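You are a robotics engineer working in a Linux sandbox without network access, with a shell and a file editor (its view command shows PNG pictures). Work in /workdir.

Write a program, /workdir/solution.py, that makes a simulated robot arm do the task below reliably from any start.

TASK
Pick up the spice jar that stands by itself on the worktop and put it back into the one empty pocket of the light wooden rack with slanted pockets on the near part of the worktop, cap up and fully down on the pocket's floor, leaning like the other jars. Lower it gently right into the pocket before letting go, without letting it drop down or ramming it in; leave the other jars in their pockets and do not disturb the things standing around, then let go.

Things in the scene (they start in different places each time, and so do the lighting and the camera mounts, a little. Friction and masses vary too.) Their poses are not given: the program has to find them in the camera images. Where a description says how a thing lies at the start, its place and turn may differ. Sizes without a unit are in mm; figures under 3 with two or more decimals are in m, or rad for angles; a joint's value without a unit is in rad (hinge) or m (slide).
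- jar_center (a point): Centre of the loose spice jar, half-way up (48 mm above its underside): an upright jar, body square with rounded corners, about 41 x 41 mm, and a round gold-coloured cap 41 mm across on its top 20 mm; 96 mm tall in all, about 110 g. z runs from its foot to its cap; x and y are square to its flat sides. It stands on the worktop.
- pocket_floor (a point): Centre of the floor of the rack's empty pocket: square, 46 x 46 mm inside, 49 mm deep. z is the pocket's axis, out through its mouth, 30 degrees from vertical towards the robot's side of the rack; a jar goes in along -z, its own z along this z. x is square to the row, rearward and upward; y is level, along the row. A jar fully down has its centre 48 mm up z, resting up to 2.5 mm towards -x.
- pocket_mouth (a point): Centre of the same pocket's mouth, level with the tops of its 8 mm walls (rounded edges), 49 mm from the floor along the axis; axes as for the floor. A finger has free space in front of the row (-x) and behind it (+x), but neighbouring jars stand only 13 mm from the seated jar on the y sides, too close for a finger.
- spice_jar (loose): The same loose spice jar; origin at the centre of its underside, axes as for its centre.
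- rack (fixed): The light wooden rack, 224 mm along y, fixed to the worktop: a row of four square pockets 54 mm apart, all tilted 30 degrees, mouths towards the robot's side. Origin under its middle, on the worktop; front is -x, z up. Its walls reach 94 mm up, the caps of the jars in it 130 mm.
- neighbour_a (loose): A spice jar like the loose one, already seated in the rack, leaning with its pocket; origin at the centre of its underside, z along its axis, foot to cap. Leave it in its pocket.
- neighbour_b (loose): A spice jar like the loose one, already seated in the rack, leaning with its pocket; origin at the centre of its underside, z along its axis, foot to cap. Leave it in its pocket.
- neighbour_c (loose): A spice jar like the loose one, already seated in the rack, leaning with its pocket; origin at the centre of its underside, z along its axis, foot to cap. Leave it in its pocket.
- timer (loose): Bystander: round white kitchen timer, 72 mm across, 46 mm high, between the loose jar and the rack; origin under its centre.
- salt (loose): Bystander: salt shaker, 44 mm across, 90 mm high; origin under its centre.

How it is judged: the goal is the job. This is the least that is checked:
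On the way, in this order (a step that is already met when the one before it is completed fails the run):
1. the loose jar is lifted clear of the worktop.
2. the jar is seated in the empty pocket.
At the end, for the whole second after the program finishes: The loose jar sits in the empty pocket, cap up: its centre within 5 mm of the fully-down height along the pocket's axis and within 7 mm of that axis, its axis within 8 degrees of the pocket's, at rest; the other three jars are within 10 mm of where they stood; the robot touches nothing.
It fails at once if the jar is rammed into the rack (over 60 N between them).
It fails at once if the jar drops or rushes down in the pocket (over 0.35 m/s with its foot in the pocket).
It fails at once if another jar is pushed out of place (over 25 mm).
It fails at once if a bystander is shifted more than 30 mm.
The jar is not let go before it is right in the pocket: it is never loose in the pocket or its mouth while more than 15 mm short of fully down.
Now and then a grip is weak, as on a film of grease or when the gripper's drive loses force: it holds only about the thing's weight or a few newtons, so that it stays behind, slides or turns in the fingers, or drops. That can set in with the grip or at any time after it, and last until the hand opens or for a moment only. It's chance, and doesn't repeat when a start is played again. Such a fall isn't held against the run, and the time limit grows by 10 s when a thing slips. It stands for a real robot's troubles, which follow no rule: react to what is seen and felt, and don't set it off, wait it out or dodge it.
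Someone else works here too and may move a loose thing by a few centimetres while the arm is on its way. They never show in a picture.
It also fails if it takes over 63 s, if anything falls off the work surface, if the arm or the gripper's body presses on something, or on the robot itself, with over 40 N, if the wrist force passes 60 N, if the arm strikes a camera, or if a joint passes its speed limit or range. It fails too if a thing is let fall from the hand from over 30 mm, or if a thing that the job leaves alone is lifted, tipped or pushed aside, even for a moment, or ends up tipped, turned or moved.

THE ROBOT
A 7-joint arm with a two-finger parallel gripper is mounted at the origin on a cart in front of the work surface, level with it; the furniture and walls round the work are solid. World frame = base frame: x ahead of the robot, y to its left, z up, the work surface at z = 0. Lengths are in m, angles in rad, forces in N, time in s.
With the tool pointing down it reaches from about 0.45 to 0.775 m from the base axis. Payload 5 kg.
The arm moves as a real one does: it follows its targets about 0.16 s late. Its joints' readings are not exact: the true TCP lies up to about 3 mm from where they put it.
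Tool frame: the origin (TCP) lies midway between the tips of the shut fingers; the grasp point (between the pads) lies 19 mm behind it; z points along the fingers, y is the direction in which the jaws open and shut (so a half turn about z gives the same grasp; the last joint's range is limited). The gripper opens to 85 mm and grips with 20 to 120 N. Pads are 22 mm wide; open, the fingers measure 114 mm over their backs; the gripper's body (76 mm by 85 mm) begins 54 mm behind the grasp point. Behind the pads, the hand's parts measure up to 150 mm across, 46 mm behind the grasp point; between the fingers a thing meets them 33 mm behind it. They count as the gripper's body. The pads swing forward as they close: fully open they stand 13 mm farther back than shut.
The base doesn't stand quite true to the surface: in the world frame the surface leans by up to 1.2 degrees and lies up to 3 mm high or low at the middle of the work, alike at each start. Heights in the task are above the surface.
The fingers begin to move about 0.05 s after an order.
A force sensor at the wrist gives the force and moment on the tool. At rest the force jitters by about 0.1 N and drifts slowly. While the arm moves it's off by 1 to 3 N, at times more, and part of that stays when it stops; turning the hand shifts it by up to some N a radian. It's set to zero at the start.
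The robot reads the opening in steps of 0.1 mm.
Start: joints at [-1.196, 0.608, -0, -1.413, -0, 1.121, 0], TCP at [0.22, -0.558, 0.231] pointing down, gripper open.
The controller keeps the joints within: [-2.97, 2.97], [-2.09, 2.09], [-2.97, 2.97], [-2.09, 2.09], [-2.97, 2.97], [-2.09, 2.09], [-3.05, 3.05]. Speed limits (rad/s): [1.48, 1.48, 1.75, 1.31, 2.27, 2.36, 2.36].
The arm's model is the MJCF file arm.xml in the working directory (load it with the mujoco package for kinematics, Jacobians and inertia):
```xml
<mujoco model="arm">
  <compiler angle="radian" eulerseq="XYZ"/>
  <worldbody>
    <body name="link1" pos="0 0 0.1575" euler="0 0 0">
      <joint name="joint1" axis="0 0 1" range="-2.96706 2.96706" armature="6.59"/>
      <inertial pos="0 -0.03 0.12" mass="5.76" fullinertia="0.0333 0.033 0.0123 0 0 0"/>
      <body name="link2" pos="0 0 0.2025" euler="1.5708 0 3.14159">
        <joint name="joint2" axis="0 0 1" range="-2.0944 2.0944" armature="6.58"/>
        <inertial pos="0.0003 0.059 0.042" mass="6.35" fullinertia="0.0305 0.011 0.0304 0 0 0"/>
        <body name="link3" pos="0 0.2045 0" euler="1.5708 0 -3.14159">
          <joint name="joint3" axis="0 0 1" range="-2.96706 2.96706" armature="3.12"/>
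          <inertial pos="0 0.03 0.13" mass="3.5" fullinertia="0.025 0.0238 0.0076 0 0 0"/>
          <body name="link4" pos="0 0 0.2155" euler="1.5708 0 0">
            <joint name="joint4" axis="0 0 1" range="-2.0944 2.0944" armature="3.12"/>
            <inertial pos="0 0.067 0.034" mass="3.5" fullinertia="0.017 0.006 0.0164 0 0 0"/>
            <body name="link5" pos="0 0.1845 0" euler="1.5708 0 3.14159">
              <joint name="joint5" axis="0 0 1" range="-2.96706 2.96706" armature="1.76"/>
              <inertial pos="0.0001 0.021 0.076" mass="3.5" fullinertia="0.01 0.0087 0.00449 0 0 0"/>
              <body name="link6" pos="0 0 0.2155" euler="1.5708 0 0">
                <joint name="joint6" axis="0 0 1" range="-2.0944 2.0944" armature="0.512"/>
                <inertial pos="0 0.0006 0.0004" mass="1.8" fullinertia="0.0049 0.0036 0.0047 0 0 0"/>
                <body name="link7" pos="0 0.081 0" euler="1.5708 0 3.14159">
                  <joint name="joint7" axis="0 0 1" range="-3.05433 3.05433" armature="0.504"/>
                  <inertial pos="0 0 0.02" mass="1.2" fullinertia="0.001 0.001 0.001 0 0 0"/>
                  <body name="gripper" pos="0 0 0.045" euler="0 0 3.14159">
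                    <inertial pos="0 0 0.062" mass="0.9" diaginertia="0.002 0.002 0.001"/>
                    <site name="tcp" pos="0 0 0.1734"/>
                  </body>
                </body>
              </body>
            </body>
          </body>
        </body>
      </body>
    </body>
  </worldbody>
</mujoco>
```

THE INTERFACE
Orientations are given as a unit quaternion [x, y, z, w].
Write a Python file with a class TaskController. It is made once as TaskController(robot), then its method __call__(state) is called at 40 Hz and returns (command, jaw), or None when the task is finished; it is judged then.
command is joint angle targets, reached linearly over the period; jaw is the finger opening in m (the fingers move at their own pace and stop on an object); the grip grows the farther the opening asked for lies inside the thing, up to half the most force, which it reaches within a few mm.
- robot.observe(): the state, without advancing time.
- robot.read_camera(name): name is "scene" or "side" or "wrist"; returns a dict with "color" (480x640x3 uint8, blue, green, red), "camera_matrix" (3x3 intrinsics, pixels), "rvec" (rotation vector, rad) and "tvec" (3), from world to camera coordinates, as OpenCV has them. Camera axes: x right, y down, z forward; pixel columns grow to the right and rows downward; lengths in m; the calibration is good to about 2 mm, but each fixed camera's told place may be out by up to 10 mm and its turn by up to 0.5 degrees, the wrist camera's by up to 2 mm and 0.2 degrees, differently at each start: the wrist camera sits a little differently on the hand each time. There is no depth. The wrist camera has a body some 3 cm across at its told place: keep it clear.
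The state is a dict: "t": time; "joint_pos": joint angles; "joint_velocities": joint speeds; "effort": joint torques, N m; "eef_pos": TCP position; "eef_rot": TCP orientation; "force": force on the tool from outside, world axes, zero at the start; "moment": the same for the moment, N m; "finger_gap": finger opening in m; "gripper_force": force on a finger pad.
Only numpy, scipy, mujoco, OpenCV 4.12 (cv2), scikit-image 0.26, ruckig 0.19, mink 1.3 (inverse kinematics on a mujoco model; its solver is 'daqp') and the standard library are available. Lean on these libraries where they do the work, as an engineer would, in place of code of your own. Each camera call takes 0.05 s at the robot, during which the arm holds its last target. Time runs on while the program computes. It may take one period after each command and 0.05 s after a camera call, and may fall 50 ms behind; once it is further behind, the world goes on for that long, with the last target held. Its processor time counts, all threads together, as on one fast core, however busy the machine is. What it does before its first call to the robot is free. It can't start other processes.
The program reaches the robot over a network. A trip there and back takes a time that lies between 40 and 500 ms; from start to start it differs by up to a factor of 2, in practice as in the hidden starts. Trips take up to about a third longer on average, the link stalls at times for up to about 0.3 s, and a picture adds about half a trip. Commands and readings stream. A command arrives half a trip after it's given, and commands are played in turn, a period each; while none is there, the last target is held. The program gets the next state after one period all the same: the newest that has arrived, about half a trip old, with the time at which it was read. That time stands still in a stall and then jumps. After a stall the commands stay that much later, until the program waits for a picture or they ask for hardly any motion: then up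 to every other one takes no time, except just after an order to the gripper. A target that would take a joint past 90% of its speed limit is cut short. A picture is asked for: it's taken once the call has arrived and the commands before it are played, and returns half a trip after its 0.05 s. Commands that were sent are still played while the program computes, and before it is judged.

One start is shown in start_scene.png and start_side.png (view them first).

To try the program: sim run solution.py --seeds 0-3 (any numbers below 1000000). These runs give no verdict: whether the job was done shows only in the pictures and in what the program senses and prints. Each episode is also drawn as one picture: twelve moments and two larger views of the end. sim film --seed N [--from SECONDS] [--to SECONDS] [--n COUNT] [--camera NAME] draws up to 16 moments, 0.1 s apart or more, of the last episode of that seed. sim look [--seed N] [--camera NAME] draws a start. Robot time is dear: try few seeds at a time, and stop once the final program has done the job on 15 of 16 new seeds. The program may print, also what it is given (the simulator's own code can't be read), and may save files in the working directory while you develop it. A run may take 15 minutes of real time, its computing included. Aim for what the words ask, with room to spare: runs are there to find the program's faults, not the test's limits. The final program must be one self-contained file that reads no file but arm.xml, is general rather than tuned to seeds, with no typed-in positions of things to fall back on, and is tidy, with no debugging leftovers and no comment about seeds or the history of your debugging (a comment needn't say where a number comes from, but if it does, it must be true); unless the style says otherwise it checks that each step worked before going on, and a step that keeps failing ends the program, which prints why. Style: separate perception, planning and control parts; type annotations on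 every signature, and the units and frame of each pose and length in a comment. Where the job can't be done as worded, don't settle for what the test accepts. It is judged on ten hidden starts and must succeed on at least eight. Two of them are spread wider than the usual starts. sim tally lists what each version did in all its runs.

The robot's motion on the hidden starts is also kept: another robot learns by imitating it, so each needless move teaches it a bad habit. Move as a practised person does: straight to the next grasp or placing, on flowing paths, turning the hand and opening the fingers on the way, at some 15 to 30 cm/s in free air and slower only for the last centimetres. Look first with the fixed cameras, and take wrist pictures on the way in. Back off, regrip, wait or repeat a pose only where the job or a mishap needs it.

View /workdir/start_scene.png

View /workdir/start_side.png

```bash
cd /workdir; ls -la; sim --help; sim run --help; sim look --help; sim film --help; nproc; python -V
```

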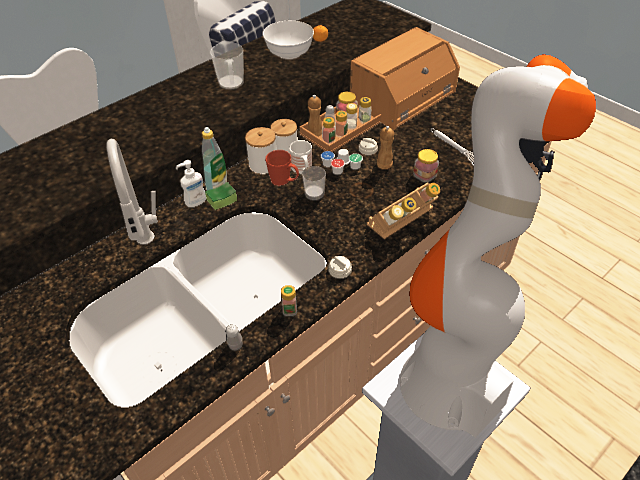

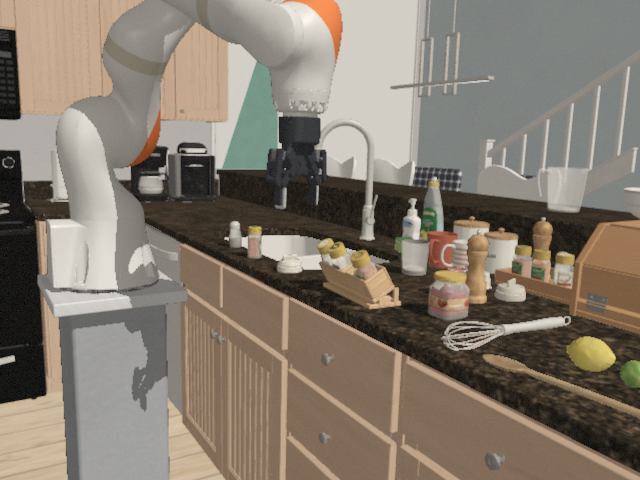

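```text
total 992
drwxr-xr-x  3 agent agent   4096 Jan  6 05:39 .
drwxr-xr-x 23 root  root    4096 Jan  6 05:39 ..
-rw-r--r--  1 agent agent   2247 Jan  1  1970 arm.xml
drwxr-xr-x  2 agent agent   4096 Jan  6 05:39 pics
-rw-r--r--  1 agent agent 523978 Jan  1  1970 start_scene.png
-rw-r--r--  1 agent agent 471791 Jan  1  1970 start_side.png
usage: sim [-h] {run,look,film,tally} ...

positional arguments:
  {run,look,film,tally}

options:
  -h, --help            show this help message and exit
usage: sim run [-h] [--seeds SEEDS] [--film] program

positional arguments:
  program

options:
  -h, --help     show this help message and exit
  --seeds SEEDS
  --film
usage: sim look [-h] [--seed SEED] [--camera CAMERA]

options:
  -h, --help       show this help message and exit
  --seed SEED
  --camera CAMERA
usage: sim film [-h] [--seed SEED] [--from START] [--to STOP] [--n N]
                [--camera CAMERA]

options:
  -h, --help       show this help message and exit
  --seed SEED
  --from START
  --to STOP
  --n N
  --camera CAMERA
4
Python 3.13.15
```

```bash
cd /workdir; ls pics; sim tally; for s in 0 1 2; do sim look --seed $s; done; sim look --seed 0 --camera wrist; ls pics
```

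```text
no runs yet
picture: /workdir/pics/look_1.png
picture: /workdir/pics/look_2.png
picture: /workdir/pics/look_3.png
picture: /workdir/pics/look_4.png
look_1.png
look_2.png
look_3.png
look_4.png
```

View /workdir/pics/look_1.png

View /workdir/pics/look_2.png

View /workdir/pics/look_4.png

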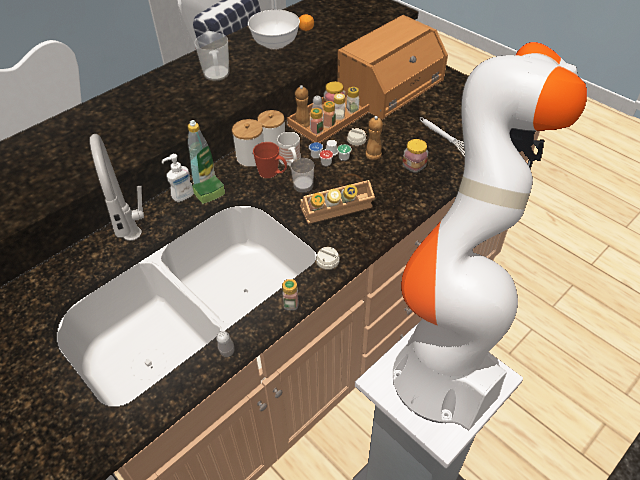

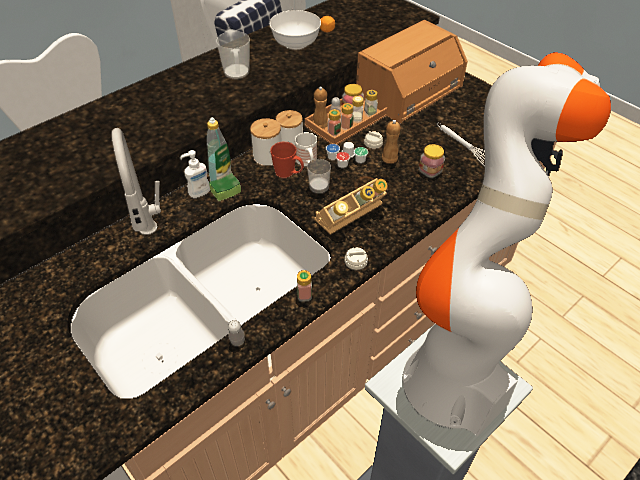

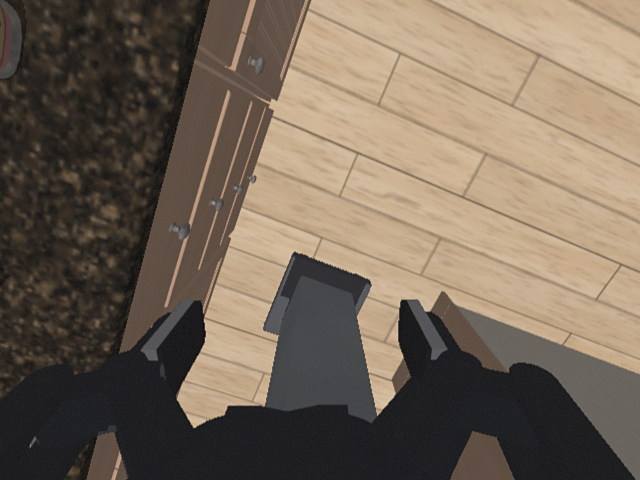

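```bash
cd /workdir; mkdir -p dev data; cat > dev/cap0.py <<'E'
import numpy as np, pickle, time, os
class TaskController:
    def __init__(s, robot):
        s.r=robot
    def __call__(s, st):
        d={'state':st}
        for c in ['scene','side','wrist']:
            d[c]=s.r.read_camera(c); print(c, s.r.observe()['t'])
        n=len([f for f in os.listdir('/workdir/data') if f.startswith('start')])
        pickle.dump(d,open(f'/workdir/data/start{n}_{int(abs(d["scene"]["tvec"][0])*1e6)}.pkl','wb'))
        print(n,st)
        for c in ['scene','side','wrist']: print(c,{k:v for k,v in d[c].items() if k!='color'})
        return None
E
sim run dev/cap0.py --seeds 0-0; ls data
```

```text
seed 0: ran (1.91 s)
  peaks (forces smoothed over 0.04 s; joint_speed as a share of its limit): {'wrist_N': 0.03, 'joint_speed': 0.0}
  printed:
    scene 0.15
    side 0.35
    wrist 0.5583
    0 {'t': 0.0, 'joint_pos': array([-1.19601131e+00,  6.07793904e-01,  2.17894464e-05, -1.41319523e+00,
           -1.15588177e-07,  1.12056957e+00,  2.13799874e-05]), 'joint_velocities': array([-1.13368460e-03, -8.05816129e-04, -1.26896011e-03, -1.32500308e-04,
            6.15782127e-04,  2.01845995e-03,  7.82046270e-05]), 'effort': array([-4.45729242e-01, -5.88767943e+01, -7.49413679e-01,  2.36814972e+01,
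           -6.54960719e-01,  4.03335623e-02,  1.40606065e-02]), 'eef_pos': array([ 0.21965484, -0.55834707,  0.23132647]), 'eef_rot': array([ 8.26459096e-01, -5.62996769e-01,  1.75040669e-05,  4.45864614e-06]), 'force': array([0., 0., 0.]), 'moment': array([-0.00159075, -0.00102896, -0.00239274]), 'gripper_force': 0.0, 'finger_gap': 0.085407}
    scene {'camera_matrix': array([[587.04278458,   0.        , 315.36904077],
           [  0.        , 587.04278458, 232.71221745],
           [  0.        ,   0.        ,   1.        ]]), 'rvec': array([ 1.03065873, -2.46779399,  0.95609163]), 'tvec': array([0.31187133, 0.36272423, 1.51501977])}
    side {'camera_matrix': array([[582.18653386,   0.        , 318.16475441],
           [  0.        , 582.18653386, 245.96897282],
           [  0.        ,   0.        ,   1.        ]]), 'rvec': array([ 1.68501203, -0.4847462 ,  0.39828657]), 'tvec': array([-0.51231382,  0.11393983,  1.4528009 ])}
    wrist {'camera_matrix': array([[331.75147042,   0.        , 321.5504433 ],
           [  0.        , 331.75147042, 237.89522277],
           [  0.        ,   0.        ,   1.        ]]), 'rvec': array([-0.56808295,  2.99862435,  0.45469029]), 'tvec': array([-0.00892725,  0.53452713,  0.55725336])}
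1 run
start0_311871.pkl
```

```bash
cd /workdir; sim run dev/cap0.py --seeds 1-11 | grep -E "^seed|scene 0|wrist 0|wrist 1"; ls -t data; cat > dev/common.py <<'E'
import numpy as np, pickle, glob, cv2
from scipy.spatial.transform import Rotation as Rot
def starts():
    fs=sorted(glob.glob('/workdir/data/start*.pkl'),key=lambda f:int(f.split('start')[1].split('_')[0]))
    return [pickle.load(open(f,'rb')) for f in fs]
def campose(c):
    R=cv2.Rodrigues(np.array(c['rvec']))[0]; return R.T, -R.T@c['tvec']
def proj(c,P):
    R=cv2.Rodrigues(np.array(c['rvec']))[0]; q=(np.atleast_2d(P)@R.T+c['tvec'])@c['camera_matrix'].T
    return q[:,:2]/q[:,2:]
def back(c,uv,z):
    R,p=campose(c); d=R@np.linalg.solve(c['camera_matrix'],[*uv,1]); return p+d*(z-p[2])/d[2]
E
cat > dev/a.py <<'E'
from common import *
np.set_printoptions(precision=4,suppress=True)
S=starts()
for d in S:
    Rt=Rot.from_quat(d['state']['eef_rot']).as_matrix()
    R,p=campose(d['wrist'])
    print(campose(d['scene'])[1],campose(d['side'])[1],Rt.T@(p-d['state']['eef_pos']),(Rt.T@R)[:,2],d['wrist']['camera_matrix'][0,0])
print(Rt.T@R)
t=[cv2.resize(d['scene']['color'][130:370,200:480],None,fx=1.75,fy=1.75,interpolation=cv2.INTER_CUBIC) for d in S]
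cv2.imwrite('/workdir/pics/m1.png',np.vstack([np.hstack(t[i:i+4]) for i in range(0,12,4)]))
t=[cv2.resize(d['side']['color'][190:330,190:470],None,fx=2.2,fy=2.2,interpolation=cv2.INTER_CUBIC) for d in S]
cv2.imwrite('/workdir/pics/m2.png',np.vstack([np.hstack(t[i:i+3]) for i in range(0,12,3)]))
E
cd dev; python a.py
```

```text
seed 1: ran (1.87 s)
    scene 0.15
    wrist 0.525
seed 2: ran (1.86 s)
    scene 0.1417
    wrist 0.5167
seed 3: ran (2.01 s)
    scene 0.175
    wrist 0.65
seed 4: ran (1.79 s)
    scene 0.1333
    wrist 0.4583
seed 5: ran (1.84 s)
    scene 0.1417
    wrist 0.5
seed 6: ran (1.82 s)
    scene 0.1333
    wrist 0.4833
seed 7: ran (1.97 s)
    scene 0.1667
    wrist 0.6083
seed 8: ran (2.02 s)
    scene 0.1833
    wrist 0.6583
seed 9: ran (1.93 s)
    scene 0.1583
    wrist 0.5833
seed 10: ran (1.88 s)
    scene 0.15
    wrist 0.5333
seed 11: ran (1.82 s)
    scene 0.1333
    wrist 0.475
start11_315428.pkl
start10_319401.pkl
start9_320637.pkl
start8_324089.pkl
start7_318009.pkl
start6_357799.pkl
start5_350173.pkl
start4_327767.pkl
start3_321367.pkl
start2_352875.pkl
start1_314516.pkl
start0_311871.pkl
[-0.3478  0.7375  1.3635] [-0.3046 -1.4738  0.348 ] [ 0.0757  0.0091 -0.1424] [-0.2965  0.      0.955 ] 331.75147041771913
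[-0.3538  0.7405  1.3681] [-0.2809 -1.4716  0.3678] [ 0.0757  0.0091 -0.1424] [-0.2964  0.      0.955 ] 331.75147041771913
[-0.3299  0.757   1.3624] [-0.2872 -1.469   0.3719] [ 0.0757  0.0091 -0.1424] [-0.2964  0.      0.955 ] 331.75147041771913
[-0.343   0.7531  1.3726] [-0.3053 -1.4723  0.3649] [ 0.0757  0.0091 -0.1424] [-0.2965  0.      0.955 ] 331.75147041771913
[-0.3372  0.7629  1.3874] [-0.2984 -1.4691  0.3724] [ 0.0757  0.0091 -0.1424] [-0.2965  0.      0.955 ] 331.75147041771913
[-0.339   0.7677  1.3629] [-0.2783 -1.4797  0.3602] [ 0.0757  0.0091 -0.1424] [-0.2965  0.      0.955 ] 331.75147041771913
[-0.3295  0.7691  1.3882] [-0.3037 -1.4748  0.3754] [ 0.0757  0.0091 -0.1424] [-0.2965  0.      0.955 ] 331.75147041771913
[-0.3627  0.7474  1.3577] [-0.3037 -1.4907  0.345 ] [ 0.0757  0.0091 -0.1424] [-0.2964  0.      0.955 ] 331.75147041771913
[-0.3606  0.7596  1.3806] [-0.2774 -1.4677  0.3681] [ 0.0757  0.0091 -0.1424] [-0.2965  0.      0.955 ] 331.75147041771913
[-0.361   0.7623  1.3609] [-0.2903 -1.4501  0.3504] [ 0.0757  0.0091 -0.1424] [-0.2965  0.      0.955 ] 331.75147041771913
[-0.3537  0.7718  1.3617] [-0.2866 -1.4922  0.3541] [ 0.0757  0.0091 -0.1424] [-0.2965  0.      0.955 ] 331.75147041771913
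[-0.3615  0.7625  1.3809] [-0.298  -1.4768  0.3576] [ 0.0757  0.0091 -0.1424] [-0.2964  0.      0.9551] 331.75147041771913
[[-0.0003 -0.9551 -0.2964]
 [ 1.     -0.0003  0.    ]
 [-0.0001 -0.2964  0.9551]]
```

View /workdir/pics/m1.png

View /workdir/pics/m2.png

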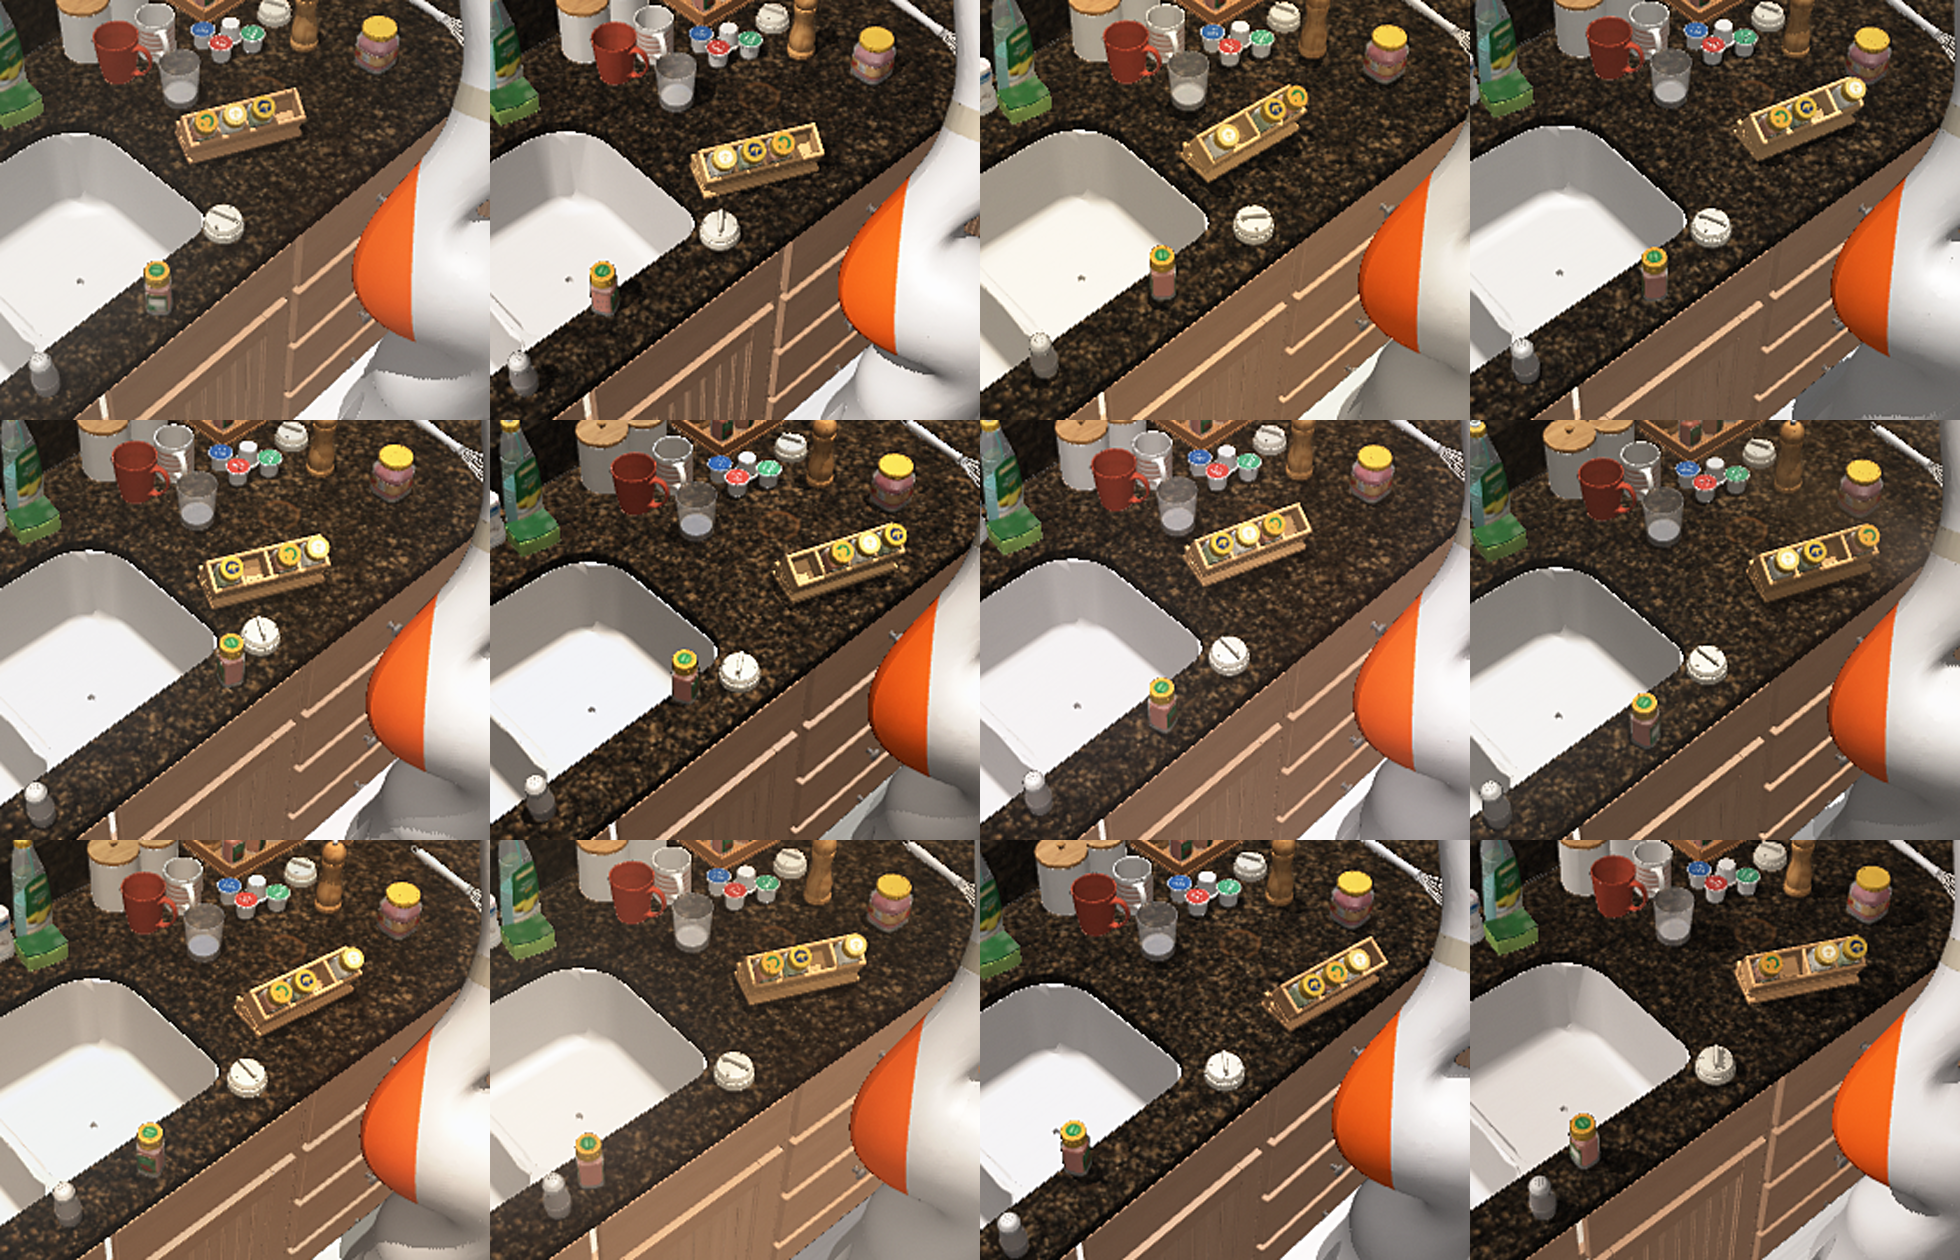

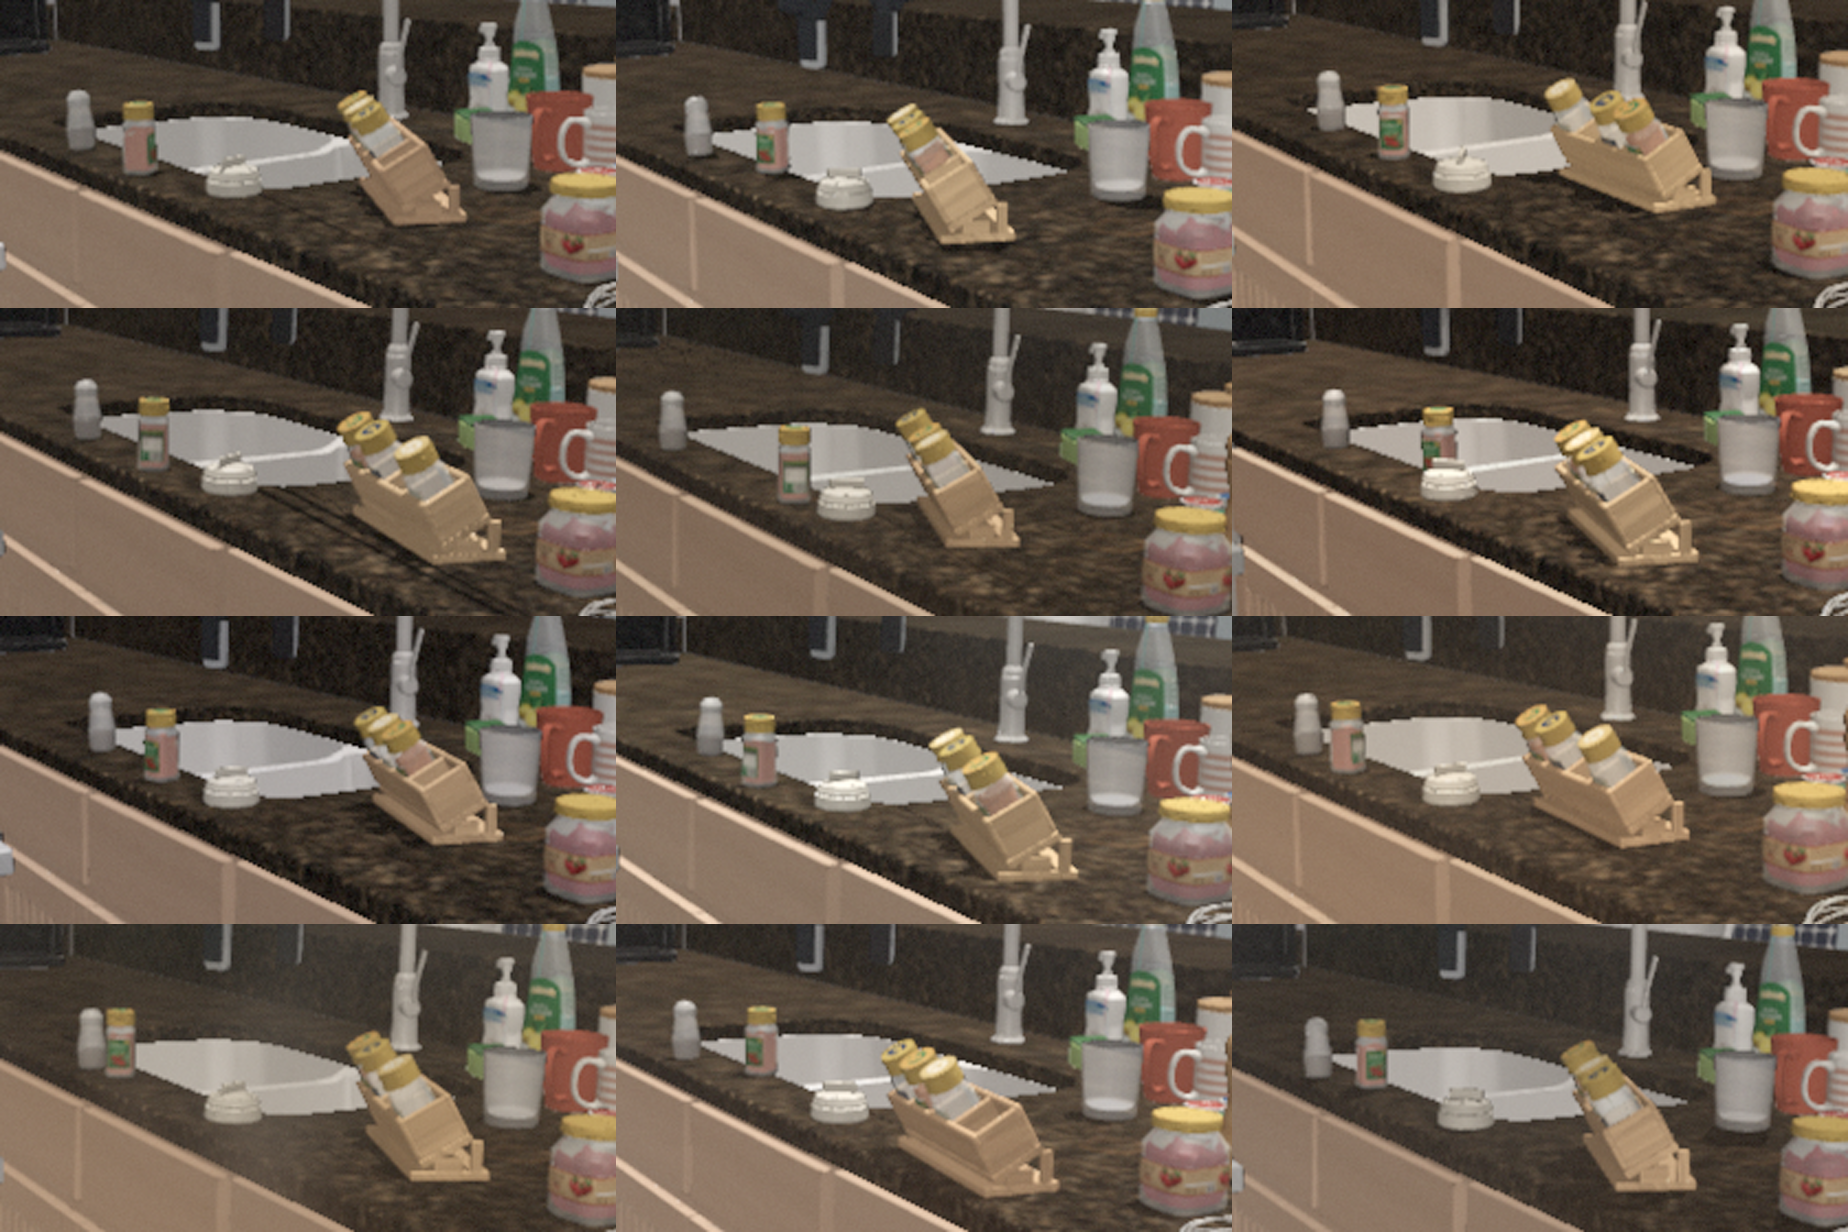

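```bash
cd /workdir/dev; cat > b.py <<'E'
from common import *
np.set_printoptions(precision=3,suppress=True)
S=starts()
jar=[(157,271),(603,271),(1162,256),(1654,258),(231,644),(685,660),(1161,689),(1645,703),(150,1132),(588,1143),(1074,1131),(1583,1123)]
caps=[[(206,121),(264,106)],[(724,157),(783,143)],[(1226,134),(1297,96)],[(1780,118),(1855,88)],[(231,569),(319,546)],[(843,551),(896,534)],[(1221,543),(1274,522)],[(1786,559),(1868,535)],[(281,992),(352,957)],[(772,962),(856,943)],[(1313,986),(1358,959)],[(1771,963),(1855,946)]]
f=lambda p:((p[0]%490+.5)/1.75-.5+200,(p[1]%420+.5)/1.75-.5+130)
for d,j,c in zip(S,jar,caps):
    a,b=[back(d['scene'],f(p),.12) for p in c]
    print(back(d['scene'],f(j),.096),a,b,np.linalg.norm(a-b).round(3),np.degrees(np.arctan2(-(a-b)[0],(a-b)[1])).round())
c=S[0]['scene']
# top-down rectification
xs=np.arange(1.2,0.2,-.001);ys=np.arange(.7,-.8,-.001)
X,Y=np.meshgrid(xs,ys,indexing='ij');uv=proj(c,np.c_[X.ravel(),Y.ravel(),0*X.ravel()]).reshape(*X.shape,2).astype('f')
im=cv2.remap(c['color'],uv[...,0],uv[...,1],cv2.INTER_CUBIC)
for x in np.arange(.3,1.2,.1): r=int((1.2-x)*1000); cv2.line(im,(0,r),(1500,r),(255,255,0)); cv2.putText(im,f'{x:.1f}',(0,r),0,.6,(0,255,255))
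for y in np.arange(-.7,.7,.1): r=int((.7-y)*1000); cv2.line(im,(r,0),(r,1000),(255,255,0)); cv2.putText(im,f'{y:.1f}',(r,15),0,.6,(0,255,255))
cv2.imwrite('/workdir/pics/m1.png',im)
E
python b.py
```

View /workdir/pics/m1.png

```text
[0.423 0.12  0.096] [ 0.591 -0.152  0.12 ] [ 0.545 -0.251  0.12 ] 0.109 -25.0
[0.475 0.182 0.096] [ 0.513 -0.112  0.12 ] [ 0.469 -0.21   0.12 ] 0.107 -24.0
[0.461 0.104 0.096] [ 0.576 -0.143  0.12 ] [ 0.562 -0.305  0.12 ] 0.162 -5.0
[0.441 0.085 0.096] [ 0.526 -0.28   0.12 ] [ 0.495 -0.443  0.12 ] 0.166 -11.0
[ 0.439 -0.019  0.096] [ 0.549 -0.121  0.12 ] [ 0.487 -0.277  0.12 ] 0.168 -22.0
[0.49  0.045 0.096] [ 0.476 -0.318  0.12 ] [ 0.442 -0.422  0.12 ] 0.109 -18.0
[0.457 0.106 0.096] [ 0.614 -0.184  0.12 ] [ 0.586 -0.293  0.12 ] 0.112 -14.0
[0.416 0.107 0.096] [ 0.474 -0.273  0.12 ] [ 0.417 -0.426  0.12 ] 0.163 -20.0
[0.452 0.149 0.096] [ 0.533 -0.213  0.12 ] [ 0.516 -0.377  0.12 ] 0.165 -6.0
[0.454 0.245 0.096] [ 0.55  -0.234  0.12 ] [ 0.489 -0.387  0.12 ] 0.164 -22.0
[0.483 0.21  0.096] [ 0.42 -0.28  0.12] [ 0.409 -0.39   0.12 ] 0.11 -6.0
[0.454 0.212 0.096] [ 0.509 -0.25   0.12 ] [ 0.444 -0.399  0.12 ] 0.163 -24.0
```

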